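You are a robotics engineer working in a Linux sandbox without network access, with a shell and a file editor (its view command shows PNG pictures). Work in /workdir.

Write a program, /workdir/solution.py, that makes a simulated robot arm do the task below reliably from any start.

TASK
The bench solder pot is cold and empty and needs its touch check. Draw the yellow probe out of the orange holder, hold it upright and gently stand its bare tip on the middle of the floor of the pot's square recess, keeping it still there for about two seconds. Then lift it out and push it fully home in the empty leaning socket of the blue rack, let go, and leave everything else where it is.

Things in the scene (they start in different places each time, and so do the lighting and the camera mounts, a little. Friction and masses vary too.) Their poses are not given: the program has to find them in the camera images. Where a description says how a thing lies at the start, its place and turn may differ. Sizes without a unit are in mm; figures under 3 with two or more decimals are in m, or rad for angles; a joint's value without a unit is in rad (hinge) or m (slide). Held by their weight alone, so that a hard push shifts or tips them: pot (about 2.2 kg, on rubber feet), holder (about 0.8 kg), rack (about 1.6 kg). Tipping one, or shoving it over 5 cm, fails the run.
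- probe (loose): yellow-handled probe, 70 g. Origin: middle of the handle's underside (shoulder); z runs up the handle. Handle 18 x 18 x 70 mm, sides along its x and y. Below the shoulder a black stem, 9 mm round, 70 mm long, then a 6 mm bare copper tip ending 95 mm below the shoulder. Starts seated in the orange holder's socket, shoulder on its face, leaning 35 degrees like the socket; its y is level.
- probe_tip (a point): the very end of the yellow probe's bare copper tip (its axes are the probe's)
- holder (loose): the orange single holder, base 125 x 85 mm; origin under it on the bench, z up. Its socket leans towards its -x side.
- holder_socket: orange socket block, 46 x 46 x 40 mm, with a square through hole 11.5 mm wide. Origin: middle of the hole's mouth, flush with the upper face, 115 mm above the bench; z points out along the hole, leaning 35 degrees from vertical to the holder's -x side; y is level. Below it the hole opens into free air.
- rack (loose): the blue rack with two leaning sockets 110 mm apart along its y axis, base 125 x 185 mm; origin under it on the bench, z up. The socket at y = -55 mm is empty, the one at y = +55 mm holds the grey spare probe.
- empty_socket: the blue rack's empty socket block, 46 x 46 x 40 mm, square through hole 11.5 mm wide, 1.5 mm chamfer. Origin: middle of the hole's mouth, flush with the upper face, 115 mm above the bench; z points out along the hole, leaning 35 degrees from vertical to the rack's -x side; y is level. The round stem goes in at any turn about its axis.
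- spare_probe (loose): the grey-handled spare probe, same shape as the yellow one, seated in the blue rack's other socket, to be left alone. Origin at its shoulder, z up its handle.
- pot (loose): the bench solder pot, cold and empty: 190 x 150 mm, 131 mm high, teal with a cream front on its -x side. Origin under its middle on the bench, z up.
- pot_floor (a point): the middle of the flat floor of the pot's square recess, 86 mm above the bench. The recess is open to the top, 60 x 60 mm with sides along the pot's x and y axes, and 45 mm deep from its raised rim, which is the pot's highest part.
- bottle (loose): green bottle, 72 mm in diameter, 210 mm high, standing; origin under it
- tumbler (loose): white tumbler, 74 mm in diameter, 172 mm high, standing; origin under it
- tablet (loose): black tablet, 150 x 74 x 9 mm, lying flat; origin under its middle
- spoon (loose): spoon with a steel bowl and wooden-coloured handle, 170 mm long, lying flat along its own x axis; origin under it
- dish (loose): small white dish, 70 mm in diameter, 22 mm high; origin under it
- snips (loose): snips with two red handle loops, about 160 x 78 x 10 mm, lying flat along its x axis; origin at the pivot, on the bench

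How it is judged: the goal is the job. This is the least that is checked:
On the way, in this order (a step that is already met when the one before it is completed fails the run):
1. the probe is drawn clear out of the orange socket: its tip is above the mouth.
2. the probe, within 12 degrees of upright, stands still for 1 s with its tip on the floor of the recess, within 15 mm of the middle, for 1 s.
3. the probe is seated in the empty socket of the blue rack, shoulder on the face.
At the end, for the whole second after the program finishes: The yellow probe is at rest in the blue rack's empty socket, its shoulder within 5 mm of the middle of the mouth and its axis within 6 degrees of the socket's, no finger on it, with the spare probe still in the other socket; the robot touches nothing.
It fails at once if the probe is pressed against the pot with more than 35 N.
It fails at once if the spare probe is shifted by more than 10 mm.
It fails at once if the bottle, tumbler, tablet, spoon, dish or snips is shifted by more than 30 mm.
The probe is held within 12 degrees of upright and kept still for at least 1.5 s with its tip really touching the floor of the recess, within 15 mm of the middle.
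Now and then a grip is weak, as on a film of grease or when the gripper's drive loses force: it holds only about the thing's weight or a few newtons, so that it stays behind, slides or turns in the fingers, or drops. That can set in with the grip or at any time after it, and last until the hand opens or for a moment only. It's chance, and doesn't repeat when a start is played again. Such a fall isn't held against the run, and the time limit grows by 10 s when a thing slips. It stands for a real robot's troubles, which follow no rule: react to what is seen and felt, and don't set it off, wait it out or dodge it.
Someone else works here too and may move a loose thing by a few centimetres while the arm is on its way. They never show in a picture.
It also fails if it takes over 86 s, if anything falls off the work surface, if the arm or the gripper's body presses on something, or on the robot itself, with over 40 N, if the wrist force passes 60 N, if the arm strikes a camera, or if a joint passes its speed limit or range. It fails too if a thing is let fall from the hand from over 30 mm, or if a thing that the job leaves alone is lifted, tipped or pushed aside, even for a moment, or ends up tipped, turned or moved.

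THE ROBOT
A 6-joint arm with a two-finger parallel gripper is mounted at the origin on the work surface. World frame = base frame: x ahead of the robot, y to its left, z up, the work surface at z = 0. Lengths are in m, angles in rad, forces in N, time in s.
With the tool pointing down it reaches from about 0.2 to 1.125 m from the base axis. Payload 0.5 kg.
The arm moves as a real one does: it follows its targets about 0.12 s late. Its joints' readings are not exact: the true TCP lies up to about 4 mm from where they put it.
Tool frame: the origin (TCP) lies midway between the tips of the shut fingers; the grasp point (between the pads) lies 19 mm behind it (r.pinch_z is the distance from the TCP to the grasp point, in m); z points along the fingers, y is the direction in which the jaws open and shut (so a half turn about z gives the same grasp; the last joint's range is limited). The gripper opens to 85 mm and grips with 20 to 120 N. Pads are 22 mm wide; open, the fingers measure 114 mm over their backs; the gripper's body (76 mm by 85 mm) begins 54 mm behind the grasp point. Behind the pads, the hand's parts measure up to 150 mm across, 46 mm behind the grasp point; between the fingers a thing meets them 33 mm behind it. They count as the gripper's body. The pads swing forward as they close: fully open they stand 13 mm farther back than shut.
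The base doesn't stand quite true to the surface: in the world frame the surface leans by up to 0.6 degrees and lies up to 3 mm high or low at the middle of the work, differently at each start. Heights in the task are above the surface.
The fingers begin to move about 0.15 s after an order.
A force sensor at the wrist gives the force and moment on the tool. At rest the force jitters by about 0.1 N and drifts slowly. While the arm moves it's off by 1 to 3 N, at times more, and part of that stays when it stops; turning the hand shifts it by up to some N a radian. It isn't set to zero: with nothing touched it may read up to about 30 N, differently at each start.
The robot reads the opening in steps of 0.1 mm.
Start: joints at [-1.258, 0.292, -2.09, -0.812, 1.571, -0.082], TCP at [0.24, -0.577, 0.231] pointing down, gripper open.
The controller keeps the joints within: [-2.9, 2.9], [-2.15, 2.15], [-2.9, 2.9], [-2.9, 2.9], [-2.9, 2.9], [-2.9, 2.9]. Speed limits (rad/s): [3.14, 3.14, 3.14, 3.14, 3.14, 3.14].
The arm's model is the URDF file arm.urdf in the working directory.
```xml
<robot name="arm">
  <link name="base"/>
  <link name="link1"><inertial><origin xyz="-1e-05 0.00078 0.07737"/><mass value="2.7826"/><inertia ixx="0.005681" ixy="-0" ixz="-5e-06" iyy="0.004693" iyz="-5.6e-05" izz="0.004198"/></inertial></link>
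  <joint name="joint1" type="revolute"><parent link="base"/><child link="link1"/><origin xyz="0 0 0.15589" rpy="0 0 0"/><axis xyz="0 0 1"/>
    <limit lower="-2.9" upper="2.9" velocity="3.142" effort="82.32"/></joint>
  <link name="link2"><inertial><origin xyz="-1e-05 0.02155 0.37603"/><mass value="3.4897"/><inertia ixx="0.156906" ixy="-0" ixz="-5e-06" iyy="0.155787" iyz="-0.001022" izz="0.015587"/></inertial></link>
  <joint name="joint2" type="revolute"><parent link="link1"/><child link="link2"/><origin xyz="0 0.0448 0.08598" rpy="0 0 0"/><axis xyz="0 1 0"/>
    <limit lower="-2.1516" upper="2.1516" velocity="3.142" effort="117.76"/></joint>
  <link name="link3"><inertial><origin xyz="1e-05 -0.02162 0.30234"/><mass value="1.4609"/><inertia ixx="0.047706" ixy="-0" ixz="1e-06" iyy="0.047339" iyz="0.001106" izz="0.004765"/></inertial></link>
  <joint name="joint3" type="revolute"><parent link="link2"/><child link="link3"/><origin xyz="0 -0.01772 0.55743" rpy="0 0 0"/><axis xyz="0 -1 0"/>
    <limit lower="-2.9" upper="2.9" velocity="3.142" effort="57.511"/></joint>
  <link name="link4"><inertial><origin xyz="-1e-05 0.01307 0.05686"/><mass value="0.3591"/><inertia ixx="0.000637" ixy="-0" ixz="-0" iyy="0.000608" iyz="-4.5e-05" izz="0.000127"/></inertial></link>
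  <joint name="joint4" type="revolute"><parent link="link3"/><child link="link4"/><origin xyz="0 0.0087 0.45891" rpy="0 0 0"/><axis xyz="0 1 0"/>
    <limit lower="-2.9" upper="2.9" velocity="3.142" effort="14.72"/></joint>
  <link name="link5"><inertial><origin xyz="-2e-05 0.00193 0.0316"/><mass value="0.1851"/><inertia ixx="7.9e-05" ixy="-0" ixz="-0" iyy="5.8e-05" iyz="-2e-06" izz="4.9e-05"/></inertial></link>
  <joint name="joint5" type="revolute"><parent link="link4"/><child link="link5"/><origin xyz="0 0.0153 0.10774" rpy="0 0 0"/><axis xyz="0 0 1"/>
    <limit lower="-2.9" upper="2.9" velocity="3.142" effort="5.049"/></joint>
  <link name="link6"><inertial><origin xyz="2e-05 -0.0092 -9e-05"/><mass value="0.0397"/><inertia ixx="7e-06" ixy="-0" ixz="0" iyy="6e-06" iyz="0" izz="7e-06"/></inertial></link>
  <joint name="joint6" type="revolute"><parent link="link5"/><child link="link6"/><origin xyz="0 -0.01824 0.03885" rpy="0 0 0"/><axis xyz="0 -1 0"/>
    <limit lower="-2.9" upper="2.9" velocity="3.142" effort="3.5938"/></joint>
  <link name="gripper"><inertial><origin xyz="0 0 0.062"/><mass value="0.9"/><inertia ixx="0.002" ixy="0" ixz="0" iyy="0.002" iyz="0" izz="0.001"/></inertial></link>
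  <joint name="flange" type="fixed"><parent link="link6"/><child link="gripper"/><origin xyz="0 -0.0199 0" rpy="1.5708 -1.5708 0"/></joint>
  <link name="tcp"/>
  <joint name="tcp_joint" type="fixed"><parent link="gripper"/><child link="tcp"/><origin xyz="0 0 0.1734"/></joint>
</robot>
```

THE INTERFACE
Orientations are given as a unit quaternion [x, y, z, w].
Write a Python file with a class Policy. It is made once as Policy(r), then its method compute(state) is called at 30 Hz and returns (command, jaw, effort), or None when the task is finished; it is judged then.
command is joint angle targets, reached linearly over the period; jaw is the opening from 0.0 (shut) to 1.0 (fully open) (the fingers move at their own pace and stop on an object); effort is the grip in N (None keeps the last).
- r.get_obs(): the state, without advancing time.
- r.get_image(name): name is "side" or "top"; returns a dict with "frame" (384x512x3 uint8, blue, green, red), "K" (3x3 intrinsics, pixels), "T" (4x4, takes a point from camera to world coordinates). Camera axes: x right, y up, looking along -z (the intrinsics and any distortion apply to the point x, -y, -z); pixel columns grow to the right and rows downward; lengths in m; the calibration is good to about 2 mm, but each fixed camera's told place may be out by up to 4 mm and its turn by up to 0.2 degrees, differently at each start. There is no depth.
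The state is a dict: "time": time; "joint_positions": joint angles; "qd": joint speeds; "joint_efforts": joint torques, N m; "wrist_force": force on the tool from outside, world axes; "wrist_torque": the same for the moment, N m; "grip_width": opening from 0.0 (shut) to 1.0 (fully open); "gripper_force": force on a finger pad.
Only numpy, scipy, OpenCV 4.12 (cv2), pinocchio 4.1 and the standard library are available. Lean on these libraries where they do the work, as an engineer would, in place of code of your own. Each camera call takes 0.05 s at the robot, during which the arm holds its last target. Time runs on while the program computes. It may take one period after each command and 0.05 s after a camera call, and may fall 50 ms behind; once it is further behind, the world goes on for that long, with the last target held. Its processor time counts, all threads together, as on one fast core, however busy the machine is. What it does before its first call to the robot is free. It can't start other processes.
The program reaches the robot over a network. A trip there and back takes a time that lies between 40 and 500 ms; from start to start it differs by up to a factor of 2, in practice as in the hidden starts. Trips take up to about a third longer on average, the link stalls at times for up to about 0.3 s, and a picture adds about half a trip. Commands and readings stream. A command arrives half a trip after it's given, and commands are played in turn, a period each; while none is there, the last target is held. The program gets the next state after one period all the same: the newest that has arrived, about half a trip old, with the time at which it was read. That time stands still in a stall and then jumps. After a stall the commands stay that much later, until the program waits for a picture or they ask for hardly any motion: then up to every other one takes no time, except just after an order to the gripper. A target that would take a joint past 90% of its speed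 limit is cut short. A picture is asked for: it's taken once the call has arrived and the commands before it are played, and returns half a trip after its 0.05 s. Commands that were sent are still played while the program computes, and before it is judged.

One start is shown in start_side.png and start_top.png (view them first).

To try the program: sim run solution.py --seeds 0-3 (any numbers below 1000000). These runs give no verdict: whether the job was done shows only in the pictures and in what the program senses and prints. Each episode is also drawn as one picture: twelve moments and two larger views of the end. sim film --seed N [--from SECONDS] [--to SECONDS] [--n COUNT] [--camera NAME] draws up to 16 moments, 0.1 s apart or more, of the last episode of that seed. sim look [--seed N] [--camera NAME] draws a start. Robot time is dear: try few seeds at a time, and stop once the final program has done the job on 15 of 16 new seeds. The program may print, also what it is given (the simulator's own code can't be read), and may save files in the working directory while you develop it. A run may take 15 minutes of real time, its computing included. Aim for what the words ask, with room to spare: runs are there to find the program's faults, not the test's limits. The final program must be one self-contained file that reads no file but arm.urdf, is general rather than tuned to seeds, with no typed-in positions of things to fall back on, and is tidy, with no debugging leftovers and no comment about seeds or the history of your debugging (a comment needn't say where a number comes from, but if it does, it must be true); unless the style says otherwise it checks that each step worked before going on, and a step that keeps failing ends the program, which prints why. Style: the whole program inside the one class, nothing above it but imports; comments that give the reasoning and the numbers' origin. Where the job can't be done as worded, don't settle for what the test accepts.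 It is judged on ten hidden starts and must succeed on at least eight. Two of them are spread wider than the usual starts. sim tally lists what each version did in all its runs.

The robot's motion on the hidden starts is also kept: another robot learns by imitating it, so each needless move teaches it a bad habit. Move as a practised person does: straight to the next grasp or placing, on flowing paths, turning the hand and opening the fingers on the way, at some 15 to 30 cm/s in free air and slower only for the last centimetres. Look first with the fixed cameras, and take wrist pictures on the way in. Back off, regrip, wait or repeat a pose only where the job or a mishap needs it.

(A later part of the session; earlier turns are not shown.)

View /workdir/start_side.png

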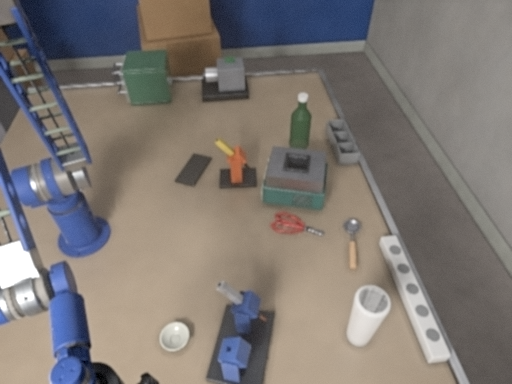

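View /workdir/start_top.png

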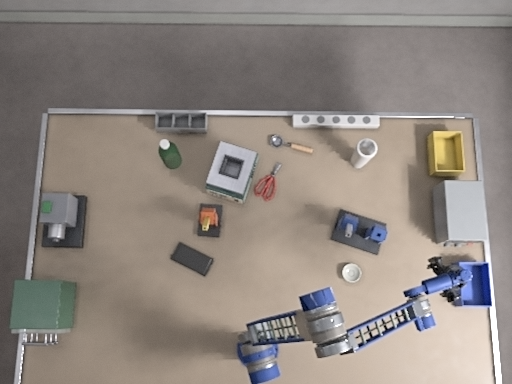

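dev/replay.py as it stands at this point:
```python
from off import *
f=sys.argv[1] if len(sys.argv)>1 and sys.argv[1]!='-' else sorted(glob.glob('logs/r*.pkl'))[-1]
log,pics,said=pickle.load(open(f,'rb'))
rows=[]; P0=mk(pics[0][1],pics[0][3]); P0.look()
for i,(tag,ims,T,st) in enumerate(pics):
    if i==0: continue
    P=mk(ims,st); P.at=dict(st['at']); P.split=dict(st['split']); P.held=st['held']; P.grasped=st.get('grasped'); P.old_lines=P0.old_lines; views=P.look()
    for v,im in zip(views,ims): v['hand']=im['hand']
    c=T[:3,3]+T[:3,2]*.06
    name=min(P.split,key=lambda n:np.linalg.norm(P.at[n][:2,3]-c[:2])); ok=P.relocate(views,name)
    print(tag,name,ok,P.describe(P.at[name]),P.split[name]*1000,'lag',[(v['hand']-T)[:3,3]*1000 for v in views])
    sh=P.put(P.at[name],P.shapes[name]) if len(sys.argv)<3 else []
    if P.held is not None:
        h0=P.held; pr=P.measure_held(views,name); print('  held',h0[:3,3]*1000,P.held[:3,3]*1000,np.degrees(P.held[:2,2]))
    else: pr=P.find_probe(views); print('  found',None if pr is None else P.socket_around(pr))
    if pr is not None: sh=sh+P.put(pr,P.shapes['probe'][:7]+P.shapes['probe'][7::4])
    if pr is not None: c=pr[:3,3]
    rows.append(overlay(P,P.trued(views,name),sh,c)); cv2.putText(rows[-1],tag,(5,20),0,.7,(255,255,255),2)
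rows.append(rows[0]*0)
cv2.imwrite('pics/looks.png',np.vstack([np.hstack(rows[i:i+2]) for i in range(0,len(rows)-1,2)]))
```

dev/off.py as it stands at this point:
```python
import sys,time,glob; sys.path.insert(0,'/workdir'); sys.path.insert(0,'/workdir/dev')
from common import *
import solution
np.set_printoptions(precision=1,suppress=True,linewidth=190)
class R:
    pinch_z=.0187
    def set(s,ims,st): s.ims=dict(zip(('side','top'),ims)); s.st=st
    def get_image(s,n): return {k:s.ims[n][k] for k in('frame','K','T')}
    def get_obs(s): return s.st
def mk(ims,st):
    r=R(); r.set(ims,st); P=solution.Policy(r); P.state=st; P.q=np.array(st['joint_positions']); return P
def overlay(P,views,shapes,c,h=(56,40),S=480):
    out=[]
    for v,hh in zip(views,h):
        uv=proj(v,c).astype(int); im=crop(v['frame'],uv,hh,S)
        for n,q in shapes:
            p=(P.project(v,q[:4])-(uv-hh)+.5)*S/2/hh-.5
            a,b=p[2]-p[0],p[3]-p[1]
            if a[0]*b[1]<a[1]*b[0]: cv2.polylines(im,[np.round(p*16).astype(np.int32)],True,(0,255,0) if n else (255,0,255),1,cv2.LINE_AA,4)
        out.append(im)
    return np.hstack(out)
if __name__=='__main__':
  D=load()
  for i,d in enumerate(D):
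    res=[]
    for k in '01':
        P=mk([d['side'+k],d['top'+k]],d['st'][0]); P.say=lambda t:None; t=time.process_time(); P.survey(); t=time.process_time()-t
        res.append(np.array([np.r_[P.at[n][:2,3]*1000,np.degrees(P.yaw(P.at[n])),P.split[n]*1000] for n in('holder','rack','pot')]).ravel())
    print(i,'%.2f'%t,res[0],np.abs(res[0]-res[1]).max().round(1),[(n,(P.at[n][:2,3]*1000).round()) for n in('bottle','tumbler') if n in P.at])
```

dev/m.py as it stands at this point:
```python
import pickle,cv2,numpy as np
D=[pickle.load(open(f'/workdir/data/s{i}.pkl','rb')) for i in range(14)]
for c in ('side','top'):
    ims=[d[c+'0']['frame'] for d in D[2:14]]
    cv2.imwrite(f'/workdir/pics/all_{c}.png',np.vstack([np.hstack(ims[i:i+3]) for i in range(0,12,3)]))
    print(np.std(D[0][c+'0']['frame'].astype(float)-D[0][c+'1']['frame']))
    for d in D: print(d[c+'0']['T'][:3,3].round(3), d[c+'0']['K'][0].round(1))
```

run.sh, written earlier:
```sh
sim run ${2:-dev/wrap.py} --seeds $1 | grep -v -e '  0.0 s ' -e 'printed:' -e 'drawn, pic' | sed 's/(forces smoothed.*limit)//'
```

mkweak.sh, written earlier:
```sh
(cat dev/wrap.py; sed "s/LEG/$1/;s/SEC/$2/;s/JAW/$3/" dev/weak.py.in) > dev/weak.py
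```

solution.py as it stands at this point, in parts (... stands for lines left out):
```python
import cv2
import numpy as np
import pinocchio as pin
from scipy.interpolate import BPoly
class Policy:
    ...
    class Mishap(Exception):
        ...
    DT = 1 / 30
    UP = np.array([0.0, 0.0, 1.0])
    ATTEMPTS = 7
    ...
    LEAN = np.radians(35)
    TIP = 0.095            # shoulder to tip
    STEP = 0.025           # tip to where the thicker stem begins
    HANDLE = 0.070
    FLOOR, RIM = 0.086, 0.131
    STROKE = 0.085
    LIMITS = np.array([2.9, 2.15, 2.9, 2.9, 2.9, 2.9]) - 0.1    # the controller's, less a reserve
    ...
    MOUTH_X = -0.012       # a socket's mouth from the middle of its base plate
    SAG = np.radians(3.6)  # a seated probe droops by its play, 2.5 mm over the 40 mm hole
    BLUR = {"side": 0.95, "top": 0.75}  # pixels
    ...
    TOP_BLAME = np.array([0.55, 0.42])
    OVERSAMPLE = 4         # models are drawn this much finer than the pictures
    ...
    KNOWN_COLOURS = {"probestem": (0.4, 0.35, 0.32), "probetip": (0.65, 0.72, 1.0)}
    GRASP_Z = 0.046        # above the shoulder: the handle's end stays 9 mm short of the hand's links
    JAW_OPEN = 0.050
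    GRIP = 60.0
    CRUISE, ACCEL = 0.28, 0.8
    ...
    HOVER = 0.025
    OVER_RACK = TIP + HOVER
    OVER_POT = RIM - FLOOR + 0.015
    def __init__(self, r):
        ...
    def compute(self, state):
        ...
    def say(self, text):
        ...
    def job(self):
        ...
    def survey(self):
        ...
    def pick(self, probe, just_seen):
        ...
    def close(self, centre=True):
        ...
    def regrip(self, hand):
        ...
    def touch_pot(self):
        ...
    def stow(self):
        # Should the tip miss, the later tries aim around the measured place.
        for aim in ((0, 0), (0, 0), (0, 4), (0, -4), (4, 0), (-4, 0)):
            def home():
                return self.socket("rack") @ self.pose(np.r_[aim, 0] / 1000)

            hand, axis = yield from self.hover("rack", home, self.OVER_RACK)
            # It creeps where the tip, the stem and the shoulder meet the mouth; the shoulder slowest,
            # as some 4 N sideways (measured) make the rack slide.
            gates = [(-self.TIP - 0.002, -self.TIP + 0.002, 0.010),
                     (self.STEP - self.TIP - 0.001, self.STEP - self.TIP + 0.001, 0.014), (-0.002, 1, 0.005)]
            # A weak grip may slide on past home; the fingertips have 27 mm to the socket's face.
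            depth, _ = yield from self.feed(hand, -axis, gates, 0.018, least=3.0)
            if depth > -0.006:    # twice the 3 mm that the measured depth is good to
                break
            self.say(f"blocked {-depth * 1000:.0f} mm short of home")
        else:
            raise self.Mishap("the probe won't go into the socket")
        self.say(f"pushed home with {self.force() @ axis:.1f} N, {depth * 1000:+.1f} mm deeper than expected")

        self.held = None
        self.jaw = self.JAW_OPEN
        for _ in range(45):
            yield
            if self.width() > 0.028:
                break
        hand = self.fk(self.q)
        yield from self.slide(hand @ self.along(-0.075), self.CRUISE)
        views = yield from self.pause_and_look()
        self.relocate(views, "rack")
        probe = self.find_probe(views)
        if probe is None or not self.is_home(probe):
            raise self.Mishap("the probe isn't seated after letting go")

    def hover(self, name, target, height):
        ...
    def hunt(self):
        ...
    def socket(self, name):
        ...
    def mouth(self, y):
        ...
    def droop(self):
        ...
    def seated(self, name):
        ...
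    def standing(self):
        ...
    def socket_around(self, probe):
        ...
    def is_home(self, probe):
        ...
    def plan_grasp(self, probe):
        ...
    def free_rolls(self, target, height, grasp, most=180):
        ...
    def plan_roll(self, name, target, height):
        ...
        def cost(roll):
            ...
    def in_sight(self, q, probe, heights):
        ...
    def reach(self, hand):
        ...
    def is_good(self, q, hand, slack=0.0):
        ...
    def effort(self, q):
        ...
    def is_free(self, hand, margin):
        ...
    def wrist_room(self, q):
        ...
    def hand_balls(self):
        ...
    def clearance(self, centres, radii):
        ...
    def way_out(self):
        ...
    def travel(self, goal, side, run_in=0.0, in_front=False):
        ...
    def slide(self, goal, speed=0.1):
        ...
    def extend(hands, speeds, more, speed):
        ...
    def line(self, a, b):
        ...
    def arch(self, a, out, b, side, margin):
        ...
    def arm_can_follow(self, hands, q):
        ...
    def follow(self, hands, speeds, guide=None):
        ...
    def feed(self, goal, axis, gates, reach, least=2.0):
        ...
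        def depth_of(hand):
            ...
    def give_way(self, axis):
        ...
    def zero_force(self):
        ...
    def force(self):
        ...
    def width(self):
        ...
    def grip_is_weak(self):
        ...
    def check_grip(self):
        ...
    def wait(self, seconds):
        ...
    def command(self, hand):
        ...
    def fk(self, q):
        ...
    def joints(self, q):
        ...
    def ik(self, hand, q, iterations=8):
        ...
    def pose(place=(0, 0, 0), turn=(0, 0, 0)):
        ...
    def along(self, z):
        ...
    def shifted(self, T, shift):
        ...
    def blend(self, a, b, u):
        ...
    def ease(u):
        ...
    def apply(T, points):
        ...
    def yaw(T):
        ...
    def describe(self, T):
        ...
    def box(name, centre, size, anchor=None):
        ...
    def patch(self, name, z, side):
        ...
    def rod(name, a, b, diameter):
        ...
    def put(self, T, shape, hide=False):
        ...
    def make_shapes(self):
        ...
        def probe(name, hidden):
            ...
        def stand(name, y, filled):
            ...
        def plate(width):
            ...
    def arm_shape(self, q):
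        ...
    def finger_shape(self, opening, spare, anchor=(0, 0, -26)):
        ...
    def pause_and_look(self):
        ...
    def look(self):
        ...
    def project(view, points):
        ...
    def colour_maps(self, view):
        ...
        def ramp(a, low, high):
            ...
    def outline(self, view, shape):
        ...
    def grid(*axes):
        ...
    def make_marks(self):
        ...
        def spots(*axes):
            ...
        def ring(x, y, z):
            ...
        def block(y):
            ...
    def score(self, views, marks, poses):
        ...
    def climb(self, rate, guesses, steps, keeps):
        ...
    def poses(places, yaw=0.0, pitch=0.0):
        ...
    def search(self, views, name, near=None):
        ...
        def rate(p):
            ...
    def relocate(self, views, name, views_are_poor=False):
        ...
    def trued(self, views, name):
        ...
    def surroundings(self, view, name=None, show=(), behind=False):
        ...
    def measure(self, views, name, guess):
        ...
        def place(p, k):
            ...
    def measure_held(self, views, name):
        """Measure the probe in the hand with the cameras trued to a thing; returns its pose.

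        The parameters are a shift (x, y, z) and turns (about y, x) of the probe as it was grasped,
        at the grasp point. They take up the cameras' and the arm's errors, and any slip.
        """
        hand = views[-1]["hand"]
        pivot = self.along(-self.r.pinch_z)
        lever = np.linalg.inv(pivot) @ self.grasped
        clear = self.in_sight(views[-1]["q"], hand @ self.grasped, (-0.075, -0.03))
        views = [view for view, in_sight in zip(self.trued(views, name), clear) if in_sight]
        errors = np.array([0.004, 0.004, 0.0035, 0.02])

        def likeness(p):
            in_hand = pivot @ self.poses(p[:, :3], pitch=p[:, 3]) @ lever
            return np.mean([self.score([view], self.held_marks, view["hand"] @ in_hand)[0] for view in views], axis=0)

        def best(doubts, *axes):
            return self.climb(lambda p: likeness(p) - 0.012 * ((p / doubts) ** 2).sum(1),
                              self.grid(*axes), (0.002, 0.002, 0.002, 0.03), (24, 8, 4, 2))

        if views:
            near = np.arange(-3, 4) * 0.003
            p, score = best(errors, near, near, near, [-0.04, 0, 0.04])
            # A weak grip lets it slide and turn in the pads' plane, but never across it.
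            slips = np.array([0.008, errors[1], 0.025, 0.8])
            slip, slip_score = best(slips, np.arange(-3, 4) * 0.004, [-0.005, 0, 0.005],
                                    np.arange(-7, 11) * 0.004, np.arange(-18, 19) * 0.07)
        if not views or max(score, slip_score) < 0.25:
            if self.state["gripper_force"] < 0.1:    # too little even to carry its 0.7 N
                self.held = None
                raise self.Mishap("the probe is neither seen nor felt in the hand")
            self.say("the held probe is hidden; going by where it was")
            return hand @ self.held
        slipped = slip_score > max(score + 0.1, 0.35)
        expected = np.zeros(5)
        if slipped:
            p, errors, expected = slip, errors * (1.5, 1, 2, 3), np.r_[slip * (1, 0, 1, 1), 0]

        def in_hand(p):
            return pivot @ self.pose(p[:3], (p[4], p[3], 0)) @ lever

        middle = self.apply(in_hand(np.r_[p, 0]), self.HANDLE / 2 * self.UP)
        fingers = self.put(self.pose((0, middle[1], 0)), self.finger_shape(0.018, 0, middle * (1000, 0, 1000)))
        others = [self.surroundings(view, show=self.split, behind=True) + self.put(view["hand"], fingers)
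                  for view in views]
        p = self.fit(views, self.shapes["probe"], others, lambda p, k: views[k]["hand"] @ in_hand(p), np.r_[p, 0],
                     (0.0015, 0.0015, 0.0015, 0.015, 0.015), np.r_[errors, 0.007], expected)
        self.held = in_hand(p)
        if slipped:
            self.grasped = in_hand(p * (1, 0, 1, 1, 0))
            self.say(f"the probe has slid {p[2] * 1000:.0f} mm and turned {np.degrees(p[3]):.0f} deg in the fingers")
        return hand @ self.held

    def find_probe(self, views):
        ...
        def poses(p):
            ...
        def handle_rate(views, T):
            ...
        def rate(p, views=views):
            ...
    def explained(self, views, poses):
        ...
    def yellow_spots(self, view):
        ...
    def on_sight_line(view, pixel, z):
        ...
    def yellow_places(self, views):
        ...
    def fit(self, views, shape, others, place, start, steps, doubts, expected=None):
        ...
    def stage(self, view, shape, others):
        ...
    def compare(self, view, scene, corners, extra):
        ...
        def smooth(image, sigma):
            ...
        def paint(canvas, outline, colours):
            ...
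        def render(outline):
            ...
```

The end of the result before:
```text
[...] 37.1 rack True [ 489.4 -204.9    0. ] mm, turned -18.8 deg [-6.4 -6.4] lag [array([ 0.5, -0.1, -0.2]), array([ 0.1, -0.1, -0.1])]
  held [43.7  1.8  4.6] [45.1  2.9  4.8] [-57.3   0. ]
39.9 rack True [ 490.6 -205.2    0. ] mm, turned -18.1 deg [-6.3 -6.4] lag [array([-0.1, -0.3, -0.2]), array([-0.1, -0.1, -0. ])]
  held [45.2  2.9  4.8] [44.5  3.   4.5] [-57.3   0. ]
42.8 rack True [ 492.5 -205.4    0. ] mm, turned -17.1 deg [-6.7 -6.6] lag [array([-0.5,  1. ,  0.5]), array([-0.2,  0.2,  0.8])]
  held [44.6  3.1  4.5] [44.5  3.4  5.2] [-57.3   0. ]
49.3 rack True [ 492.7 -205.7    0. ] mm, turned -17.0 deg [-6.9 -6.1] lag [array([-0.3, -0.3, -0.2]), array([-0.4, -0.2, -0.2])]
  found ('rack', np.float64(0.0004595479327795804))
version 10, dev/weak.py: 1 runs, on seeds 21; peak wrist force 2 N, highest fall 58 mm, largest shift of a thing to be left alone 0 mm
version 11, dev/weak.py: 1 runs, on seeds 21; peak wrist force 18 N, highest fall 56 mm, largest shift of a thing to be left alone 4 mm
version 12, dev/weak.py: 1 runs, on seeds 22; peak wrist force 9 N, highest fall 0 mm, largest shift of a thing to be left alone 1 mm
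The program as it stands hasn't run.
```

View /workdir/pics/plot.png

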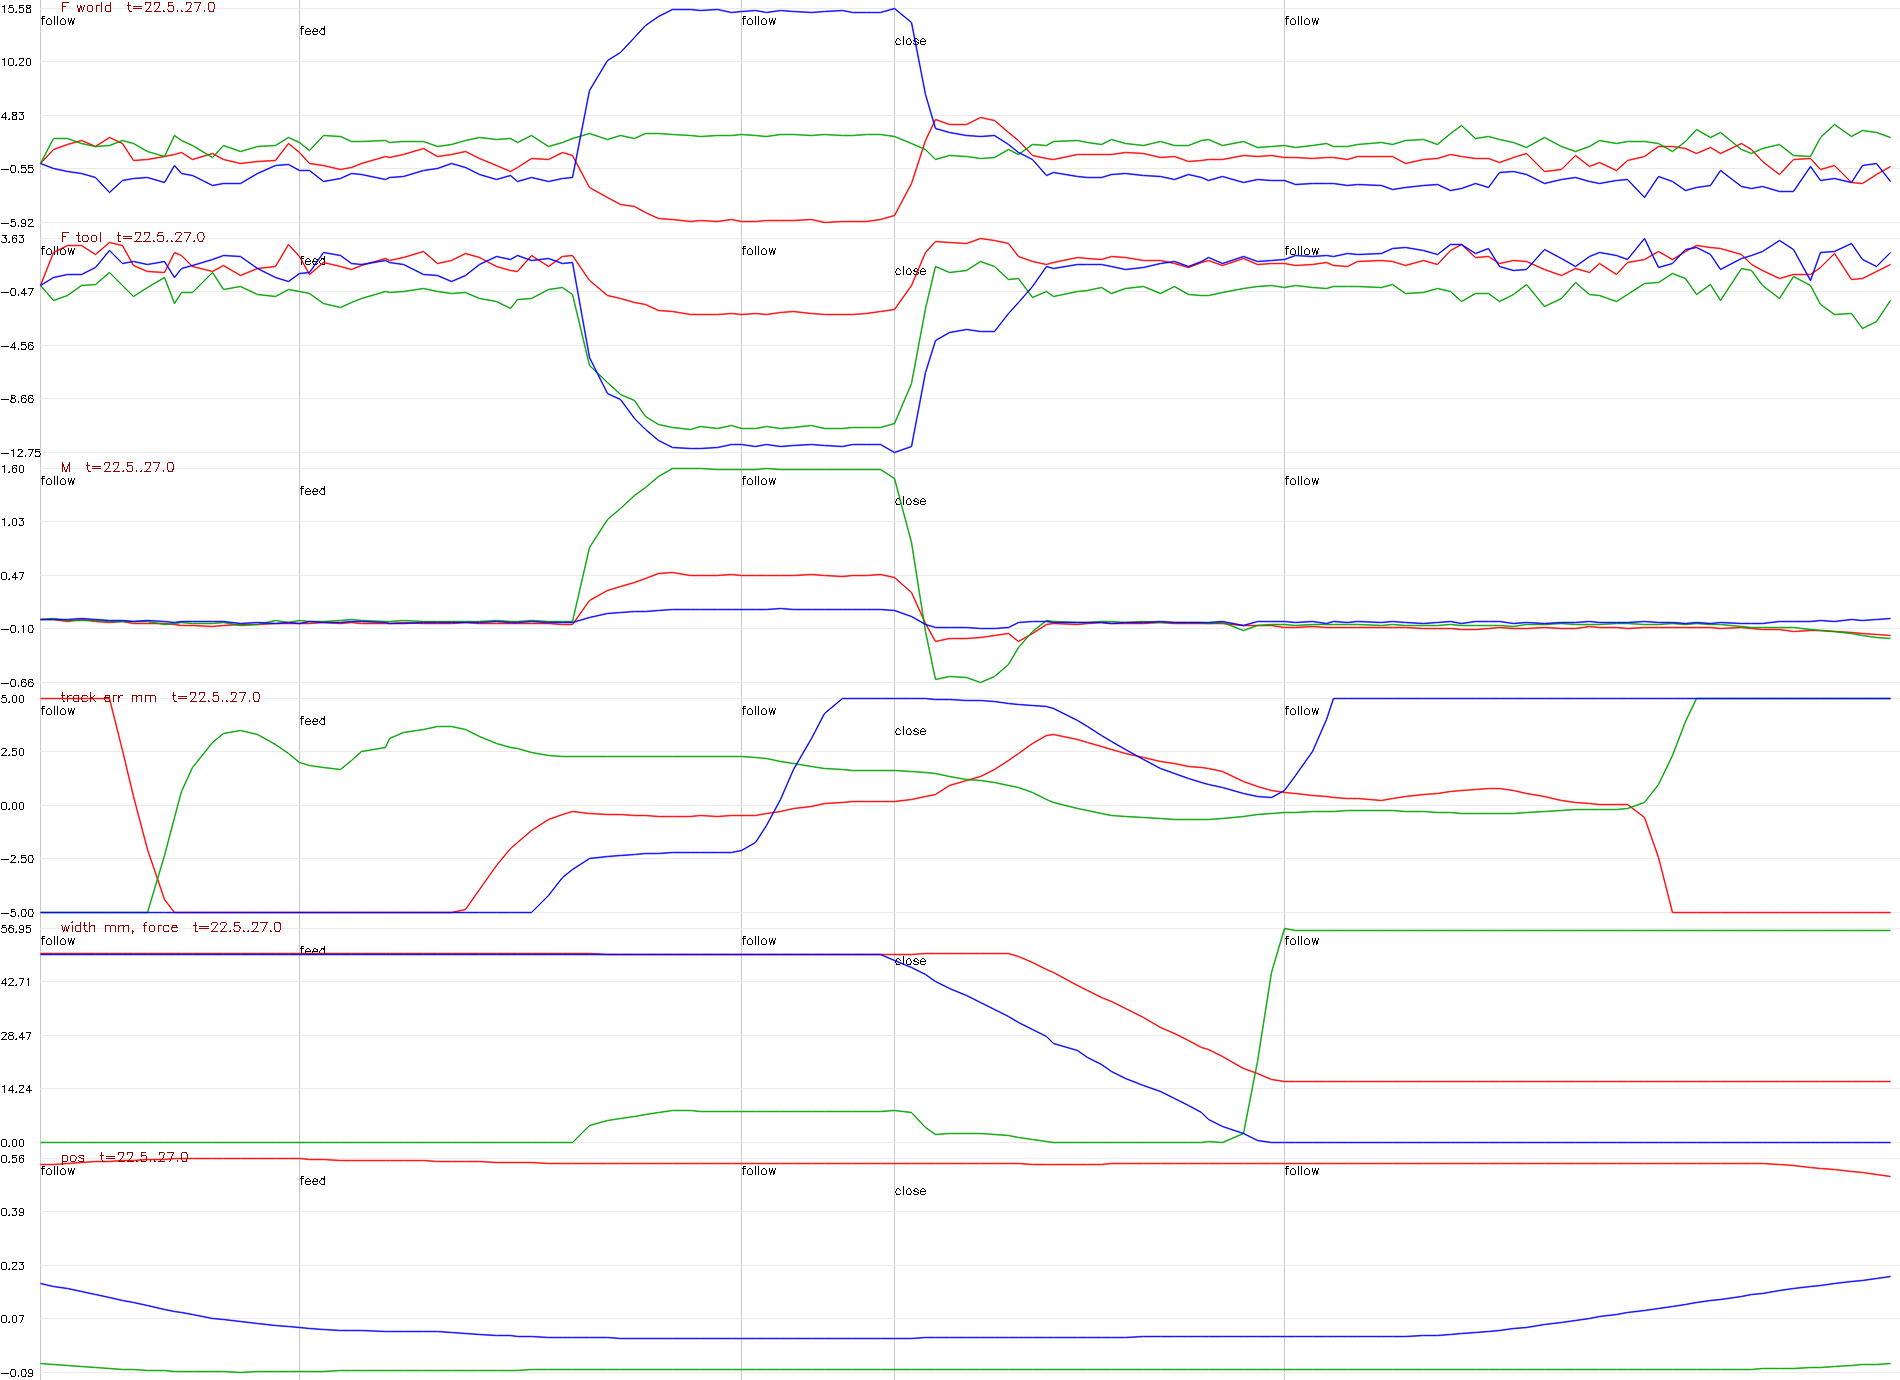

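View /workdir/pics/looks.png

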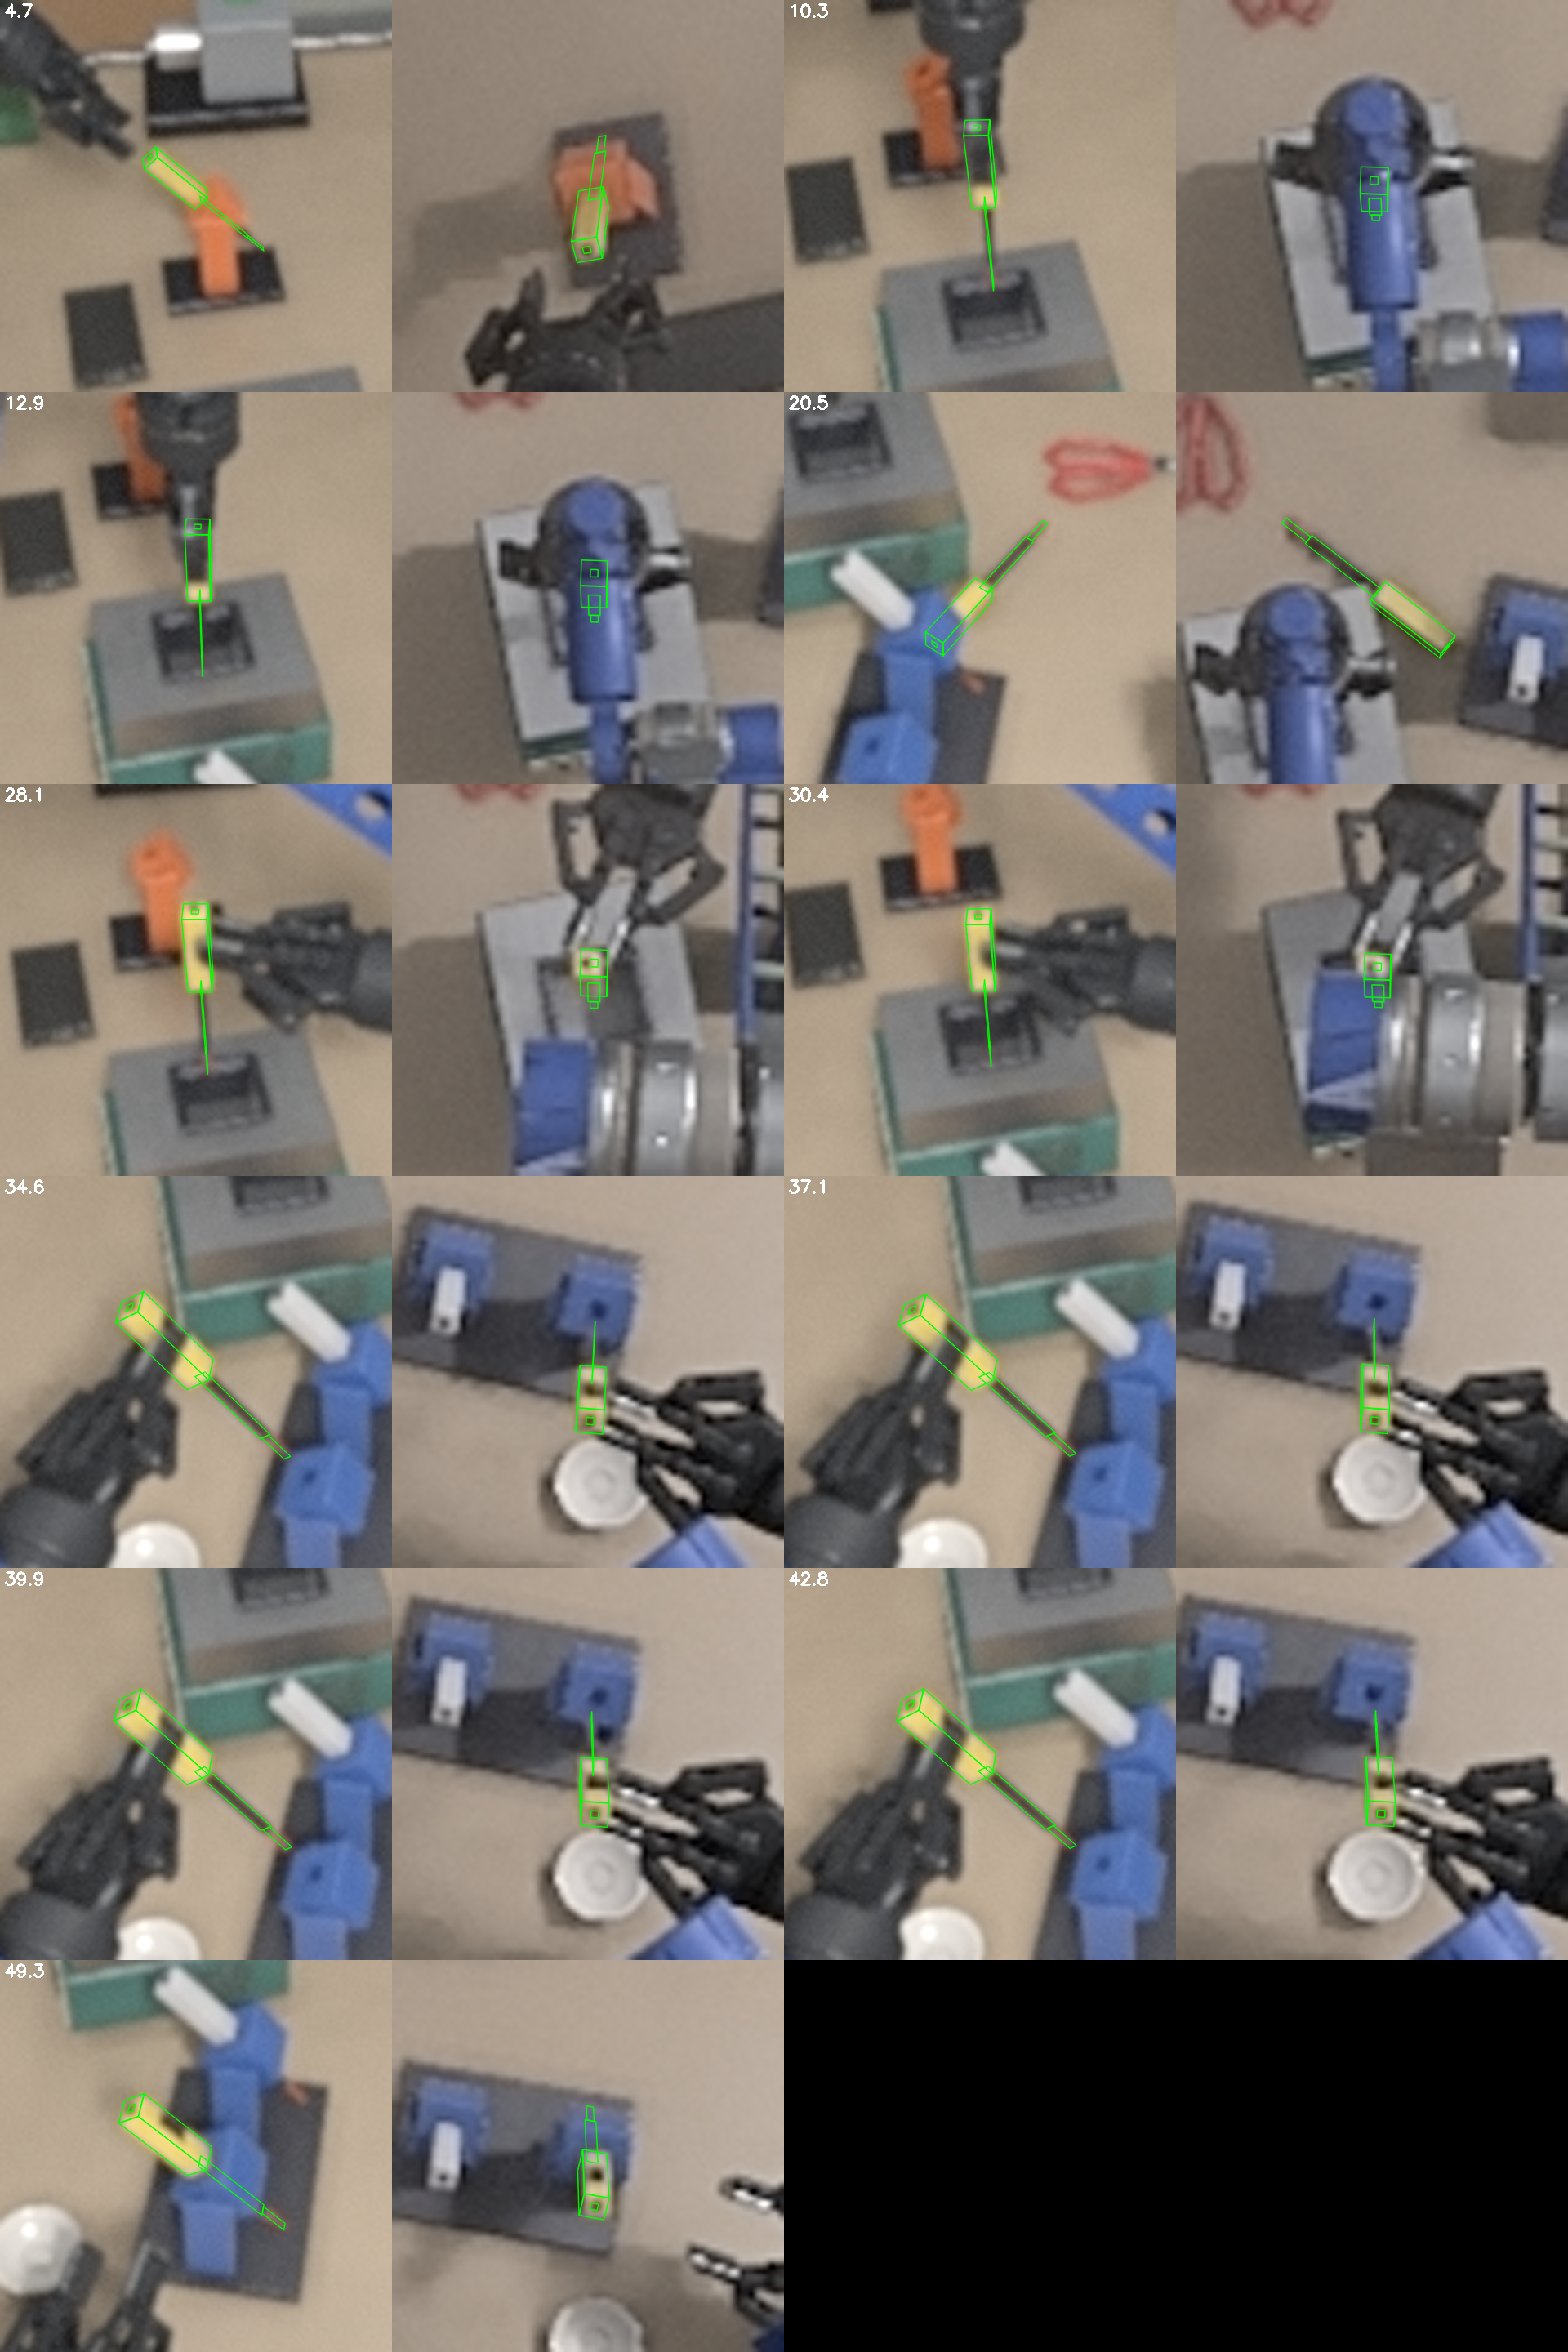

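```bash
cd /workdir && python - <<'E'
exec(open('dev/ed.py').read())
rep('''        p = self.fit(views, self.shapes["probe"], others, lambda p, k: views[k]["hand"] @ in_hand(p), np.r_[p, 0],
                     (0.0015, 0.0015, 0.0015, 0.015, 0.015), np.r_[errors, 0.007], expected)''',
'''        # Pads that lie along the handle square it up; fingertips across it do so less.
        askew = 0.007 if self.grasped[2, 2] < -0.8 else 0.025
        p = self.fit(views, self.shapes["probe"], others, lambda p, k: views[k]["hand"] @ in_hand(p), np.r_[p, 0],
                     (0.0015, 0.0015, 0.0015, 0.015, 0.015), np.r_[errors, askew], expected)''')
save()
E
export OMP_NUM_THREADS=1; python dev/replay.py logs/r1799216902402369.pkl x | tail -12; sh dev/mkweak.sh 2 0.6 17.915; sh dev/run.sh 23 dev/weak.py
```

```text
30.4 pot True [461.6  28.3   0. ] mm, turned 5.4 deg [-6.3 -7.8] lag [array([ 0.2, -0. ,  1.4]), array([ 0.2, -0. ,  1.4])]
  held [41.9  2.   1.7] [43.4  1.5  2.2] [-57.3   0. ]
34.6 rack True [ 488.  -204.5    0. ] mm, turned -19.7 deg [-6.5 -6.6] lag [array([0.8, 0.6, 1. ]), array([0.1, 0. , 0.3])]
  held [41.9  2.   1.7] [43.5  1.6  4.5] [-57.3   0. ]
37.1 rack True [ 489.4 -204.9    0. ] mm, turned -18.8 deg [-6.4 -6.4] lag [array([ 0.5, -0.1, -0.2]), array([ 0.1, -0.1, -0.1])]
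  held [43.7  1.8  4.6] [45.1  2.6  4.8] [-57.3   0. ]
39.9 rack True [ 490.6 -205.2    0. ] mm, turned -18.1 deg [-6.3 -6.4] lag [array([-0.1, -0.3, -0.2]), array([-0.1, -0.1, -0. ])]
  held [45.2  2.9  4.8] [44.4  2.7  4.5] [-57.3   0. ]
42.8 rack True [ 492.5 -205.4    0. ] mm, turned -17.1 deg [-6.7 -6.6] lag [array([-0.5,  1. ,  0.5]), array([-0.2,  0.2,  0.8])]
  held [44.6  3.1  4.5] [44.1  3.   5.2] [-57.3   0. ]
49.3 rack True [ 492.7 -205.7    0. ] mm, turned -17.0 deg [-6.9 -6.1] lag [array([-0.3, -0.3, -0.2]), array([-0.4, -0.2, -0.2])]
  found ('rack', np.float64(0.00045954793277955264))
seed 23: ran (28.38 s, 0.65 s of it while the program computed)
  peaks : {'wrist_N': 7.78, 'joint_speed': 0.4}; upsets: ['pot was moved 27 mm at 2.8 s']
      5.2 s  gripped at 17.2 mm
      8.0 s  the pot is now at [516.8  10.1   0. ] mm, turned -5.0 deg
      8.0 s  over the pot: tip off by [-16.2 -15.4   0.1] mm, 0.9 deg
      9.2 s  (test: loosen)
       pad 0.0 17.9
       pad 0.7 17.9
       pad 0.9 17.9
       pad 1.0 17.9
       pad 1.5 17.9
       pad 1.2 17.9
       pad 2.0 17.9
       pad 2.1 17.9
     17.6 s  stood on the floor with 2.7 N, +21.8 mm deeper than expected
       pad 1.4 17.9
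       pad 1.4 17.9
     19.9 s  the probe has slid -26 mm and turned 1 deg in the fingers
     19.9 s  over the rack: tip off by [ 1.2 -4.  27.5] mm, 0.6 deg
       pad 1.4 17.9
       pad 1.4 17.9
       pad 1.4 17.9
       pad 1.4 17.9
     25.2 s  pushed home with 8.4 N, -1.8 mm deeper than expected
     26.5 s  done: the probe is home in the rack
    /workdir/logs/r1799217056929632.pkl
1 run
```

```bash
cd /workdir && python - <<'E'
exec(open('dev/ed.py').read())
between('''            if depth > -0.006:''','''        else:
            raise self.Mishap("the probe won't go into''','''            if depth < -0.006:    # twice the 3 mm that the measured depth is good to
                self.say(f"blocked {-depth * 1000:.0f} mm short of home")
                continue
            # Had the rack been moved meanwhile, the stem could be beside the block: look before letting go.
            self.relocate(self.look(), "rack", views_are_poor=True)
            if self.socket_around(self.fk(self.q) @ self.held)[0] == "rack":
                break
            yield from self.slide(self.shifted(hand, axis * self.OVER_RACK))
''')
save()
E
sed -n 178,250p solution.py; sh dev/run.sh 100-103 solution.py
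```

```text
        held, self.held, self.jaw = self.held, None, 0.030
        yield from self.slide(hand)
        yield from self.wait(0.2)
        yield from self.close(centre=False)
        self.held = held

    def touch_pot(self):
        hand, _ = yield from self.hover("pot", self.standing, self.OVER_POT)
        # The floor's height is good to about 5 mm. Creeping at 5 mm/s, with 0.3 s of delay and the
        # arm's 4 to 6 N/mm (both measured), keeps the force under 10 N.
        for _ in range(3):
            # In a weak grip the probe slides up the fingers until the palm stops it, 30 mm at most.
            depth, blocked = yield from self.feed(hand, -self.UP, [(-0.005, 1, 0.005)], 0.038)
            if not blocked or depth < -0.02:
                raise self.Mishap(f"no floor where expected (stopped {depth * 1000:+.0f} mm past it)")
            # The two seconds of standing pay for a check of the pot and a fresh look at the rack.
            until = self.state["time"] + 1.9
            views = self.look()
            for name in ("pot", "rack"):
                self.relocate(views, name, views_are_poor=True)
            tip = self.apply(views[-1]["hand"] @ self.held, -self.TIP * self.UP)
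            off = np.linalg.norm(tip[:2] - self.at["pot"][:2, 3])
            if off > 0.010:
                raise self.Mishap(f"the tip stands {off * 1000:.0f} mm from the middle of the floor")
            while self.state["time"] < until and self.force()[2] > 1.0:
                yield
                self.check_grip()
            if self.force()[2] > 1.0:
                self.say(f"stood on the floor with {self.force()[2]:.1f} N, "
                         f"{depth * 1000:+.1f} mm deeper than expected")
                return
        raise self.Mishap("the tip keeps losing the floor")

    def stow(self):
        # Should the tip miss, the later tries aim around the measured place.
        for aim in ((0, 0), (0, 0), (0, 4), (0, -4), (4, 0), (-4, 0)):
            def home():
                return self.socket("rack") @ self.pose(np.r_[aim, 0] / 1000)

            hand, axis = yield from self.hover("rack", home, self.OVER_RACK)
            # It creeps where the tip, the stem and the shoulder meet the mouth; the shoulder slowest,
            # as some 4 N sideways (measured) make the rack slide.
            gates = [(-self.TIP - 0.002, -self.TIP + 0.002, 0.010),
                     (self.STEP - self.TIP - 0.001, self.STEP - self.TIP + 0.001, 0.014), (-0.002, 1, 0.005)]
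            # A weak grip may slide on past home; the fingertips have 27 mm to the socket's face.
            depth, _ = yield from self.feed(hand, -axis, gates, 0.018, least=3.0)
            if depth < -0.006:    # twice the 3 mm that the measured depth is good to
                self.say(f"blocked {-depth * 1000:.0f} mm short of home")
                continue
            # Had the rack been moved meanwhile, the stem could be beside the block: look before letting go.
            self.relocate(self.look(), "rack", views_are_poor=True)
            if self.socket_around(self.fk(self.q) @ self.held)[0] == "rack":
                break
            yield from self.slide(self.shifted(hand, axis * self.OVER_RACK))
        else:
            raise self.Mishap("the probe won't go into the socket")
        self.say(f"pushed home with {self.force() @ axis:.1f} N, {depth * 1000:+.1f} mm deeper than expected")

        self.held = None
        self.jaw = self.JAW_OPEN
        for _ in range(45):
            yield
            if self.width() > 0.028:
                break
        hand = self.fk(self.q)
        yield from self.slide(hand @ self.along(-0.075), self.CRUISE)
        views = yield from self.pause_and_look()
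        self.relocate(views, "rack")
        probe = self.find_probe(views)
        if probe is None or not self.is_home(probe):
            raise self.Mishap("the probe isn't seated after letting go")

    def hover(self, name, target, height):
seed 100: ran (25.22 s, 0.69 s of it while the program computed)
  peaks : {'wrist_N': 7.04, 'joint_speed': 0.41}
      5.2 s  gripped at 17.2 mm
      8.3 s  over the pot: tip off by [ 1.8 -1.8 -1.7] mm, 0.3 deg
     13.8 s  stood on the floor with 6.6 N, +2.0 mm deeper than expected
     15.7 s  over the rack: tip off by [-2.1 -0.2  3.2] mm, 1.5 deg
     21.6 s  pushed home with 7.0 N, +2.5 mm deeper than expected
     23.3 s  done: the probe is home in the rack
seed 101: ran (24.77 s, 0.68 s of it while the program computed)
  peaks : {'wrist_N': 7.3, 'joint_speed': 0.41}
      5.4 s  gripped at 17.2 mm
      8.2 s  over the pot: tip off by [0.8 2.7 0.9] mm, 0.5 deg
     13.8 s  stood on the floor with 6.7 N, +1.0 mm deeper than expected
     15.9 s  over the rack: tip off by [ 0.5 -7.7  5.3] mm, 0.4 deg
     21.0 s  pushed home with 7.9 N, -1.8 mm deeper than expected
     22.8 s  done: the probe is home in the rack
seed 102: ran (28.68 s, 0.76 s of it while the program computed)
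  peaks : {'wrist_N': 8.57, 'joint_speed': 0.41}; upsets: ['pot was moved 26 mm at 5.9 s']
      7.1 s  gripped at 17.2 mm
     10.0 s  the pot is now at [468.6  85.2   0. ] mm, turned -6.5 deg
     10.0 s  over the pot: tip off by [25.4 -4.4  1.8] mm, 0.2 deg
     15.7 s  stood on the floor with 8.0 N, +0.3 mm deeper than expected
     18.4 s  over the rack: tip off by [-1.6  0.4 -1.4] mm, 0.3 deg
     24.8 s  pushed home with 6.8 N, +3.6 mm deeper than expected
     26.6 s  done: the probe is home in the rack
seed 103: ran (29.54 s, 0.92 s of it while the program computed)
  peaks : {'wrist_N': 18.85, 'joint_speed': 0.4}; upsets: ['pot was moved 18 mm at 10.5 s']
      5.6 s  gripped at 17.2 mm
      9.2 s  over the pot: tip off by [-2.4  2.8  4.8] mm, 0.5 deg
     11.6 s  the pot is now at [534.   77.4   0. ] mm, turned 12.6 deg
     11.6 s  mishap: the tip stands 18 mm from the middle of the floor
     13.5 s  over the pot: tip off by [ 0.2  1.8 -2.1] mm, 0.5 deg
     18.4 s  stood on the floor with 8.6 N, -3.0 mm deeper than expected
     20.4 s  over the rack: tip off by [ 6.6 -0.8  4.7] mm, 0.1 deg
     25.5 s  pushed home with 15.5 N, -5.4 mm deeper than expected
     27.5 s  done: the probe is home in the rack
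4 run
```

```bash
cd /workdir && python - <<'E'
import pickle,numpy as np,glob
np.set_printoptions(precision=0,suppress=True)
for f,t0 in(('logs/r1799216731829153.pkl',8.7),('logs/r1799217056929632.pkl',2.8)):
    l,p,s=pickle.load(open(f,'rb'))
    pot=[x for x in p if 'pot' in x[3]['at']][0][3]['at']['pot'][:3,3]
    for x in l:
        if abs(x['time']-t0)<.35: d=(x['Tm'][:3,3]-pot)*1000; print(round(x['time'],2),d,round(np.linalg.norm(d)),round(np.linalg.norm(d-(0,0,86))),x['tag'])
    print()
E
sim film --seed 103 --from 9.6 --to 12.6 --n 16; sim tally | tail -2
```

```text
8.39 [-13. -17. 294.] 294 209 follow
8.42 [-10. -14. 292.] 292 206 wait
8.45 [ -7. -10. 289.] 289 203 wait
8.47 [ -6.  -7. 287.] 287 201 wait
8.51 [ -3.  -5. 284.] 284 198 feed

2.46 [ -47. -256.  227.] 345 296 follow
2.51 [ -39. -245.  224.] 334 284 follow
2.54 [ -33. -238.  222.] 327 276 follow
2.58 [ -28. -231.  220.] 320 268 follow
2.61 [ -23. -224.  218.] 313 261 follow
2.63 [ -19. -220.  216.] 308 256 follow
2.67 [ -14. -214.  213.] 302 249 follow
2.71 [  -9. -208.  210.] 295 242 follow
2.74 [  -5. -204.  206.] 290 237 follow
2.77 [  -3. -201.  204.] 286 233 follow
2.8 [  -1. -198.  201.] 282 229 follow
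2.84 [   1. -195.  197.] 278 225 wait
2.88 [   3. -194.  195.] 275 223 wait
2.91 [   4. -193.  194.] 274 221 wait
2.94 [   5. -193.  193.] 273 220 follow

picture: /workdir/pics/part_3_103.png
version 13, dev/weak.py: 1 runs, on seeds 23; peak wrist force 8 N, highest fall 0 mm, largest shift of a thing to be left alone 1 mm
version 14, solution.py as it stands: 4 runs, on seeds 100-103; peak wrist force 19 N, highest fall 0 mm, largest shift of a thing to be left alone 3 mm
```

```bash
cd /workdir && export OMP_NUM_THREADS=1 OPENBLAS_NUM_THREADS=1; cat > /tmp/m.py <<'E'
import sys; sys.path.insert(0,'dev')
from off import *
import pickle
for f in sorted(glob.glob('logs/r*.pkl'))[-12:]:
    l,p,s=pickle.load(open(f,'rb'))
    if len(p)<5 or 'held' not in p[3][3] or p[3][3]['held'] is None: continue
    P=mk(p[0][1],p[0][3]); P.say=lambda t:0; P.look()
    t,ims,T,st=p[3]; P.r.set(ims,st); P.state=st; V=P.look(); P.held=st['held']; P.grasped=st['grasped']
    out=[]
    for poor in (True,False):
      e=[]
      for d in (0,.012,.015):
        w=0
        for a in np.arange(8)*np.pi/4 if d else [0]:
            P.at=dict(st['at']); P.split=dict(st['split']); P.at['pot']=P.shifted(P.at['pot'],d*np.array([np.cos(a),np.sin(a),0]))
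            P.relocate(V,'pot',poor); w=max(w,np.linalg.norm(P.at['pot'][:2,3]-st['at']['pot'][:2,3])*1000)
        e.append(w)
      out.append(np.array(e))
    print(t,*out)
E
python /tmp/m.py
```

View /workdir/pics/part_3_103.png

```text
12.0 [0.  0.4 0.4] [0.4 0.4 0.4]
13.5 [ 0.  12.   0.5] [0.6 0.5 0.5]
13.6 [ 0.  12.   0.2] [0.2 0.2 0.2]
11.9 [ 0. 12. 15.] [0.2 0.2 0.2]
12.2 [ 0. 12. 15.] [0.3 0.4 0.4]
18.2 [ 0. 12. 15.] [0.2 0.2 0.2]
12.9 [ 0. 12. 15.] [0.2 0.2 0.2]
14.0 [ 0. 12. 15.] [0.1 0.2 0.2]
15.7 [ 0. 12. 15.] [0.7 0.9 0.8]
```

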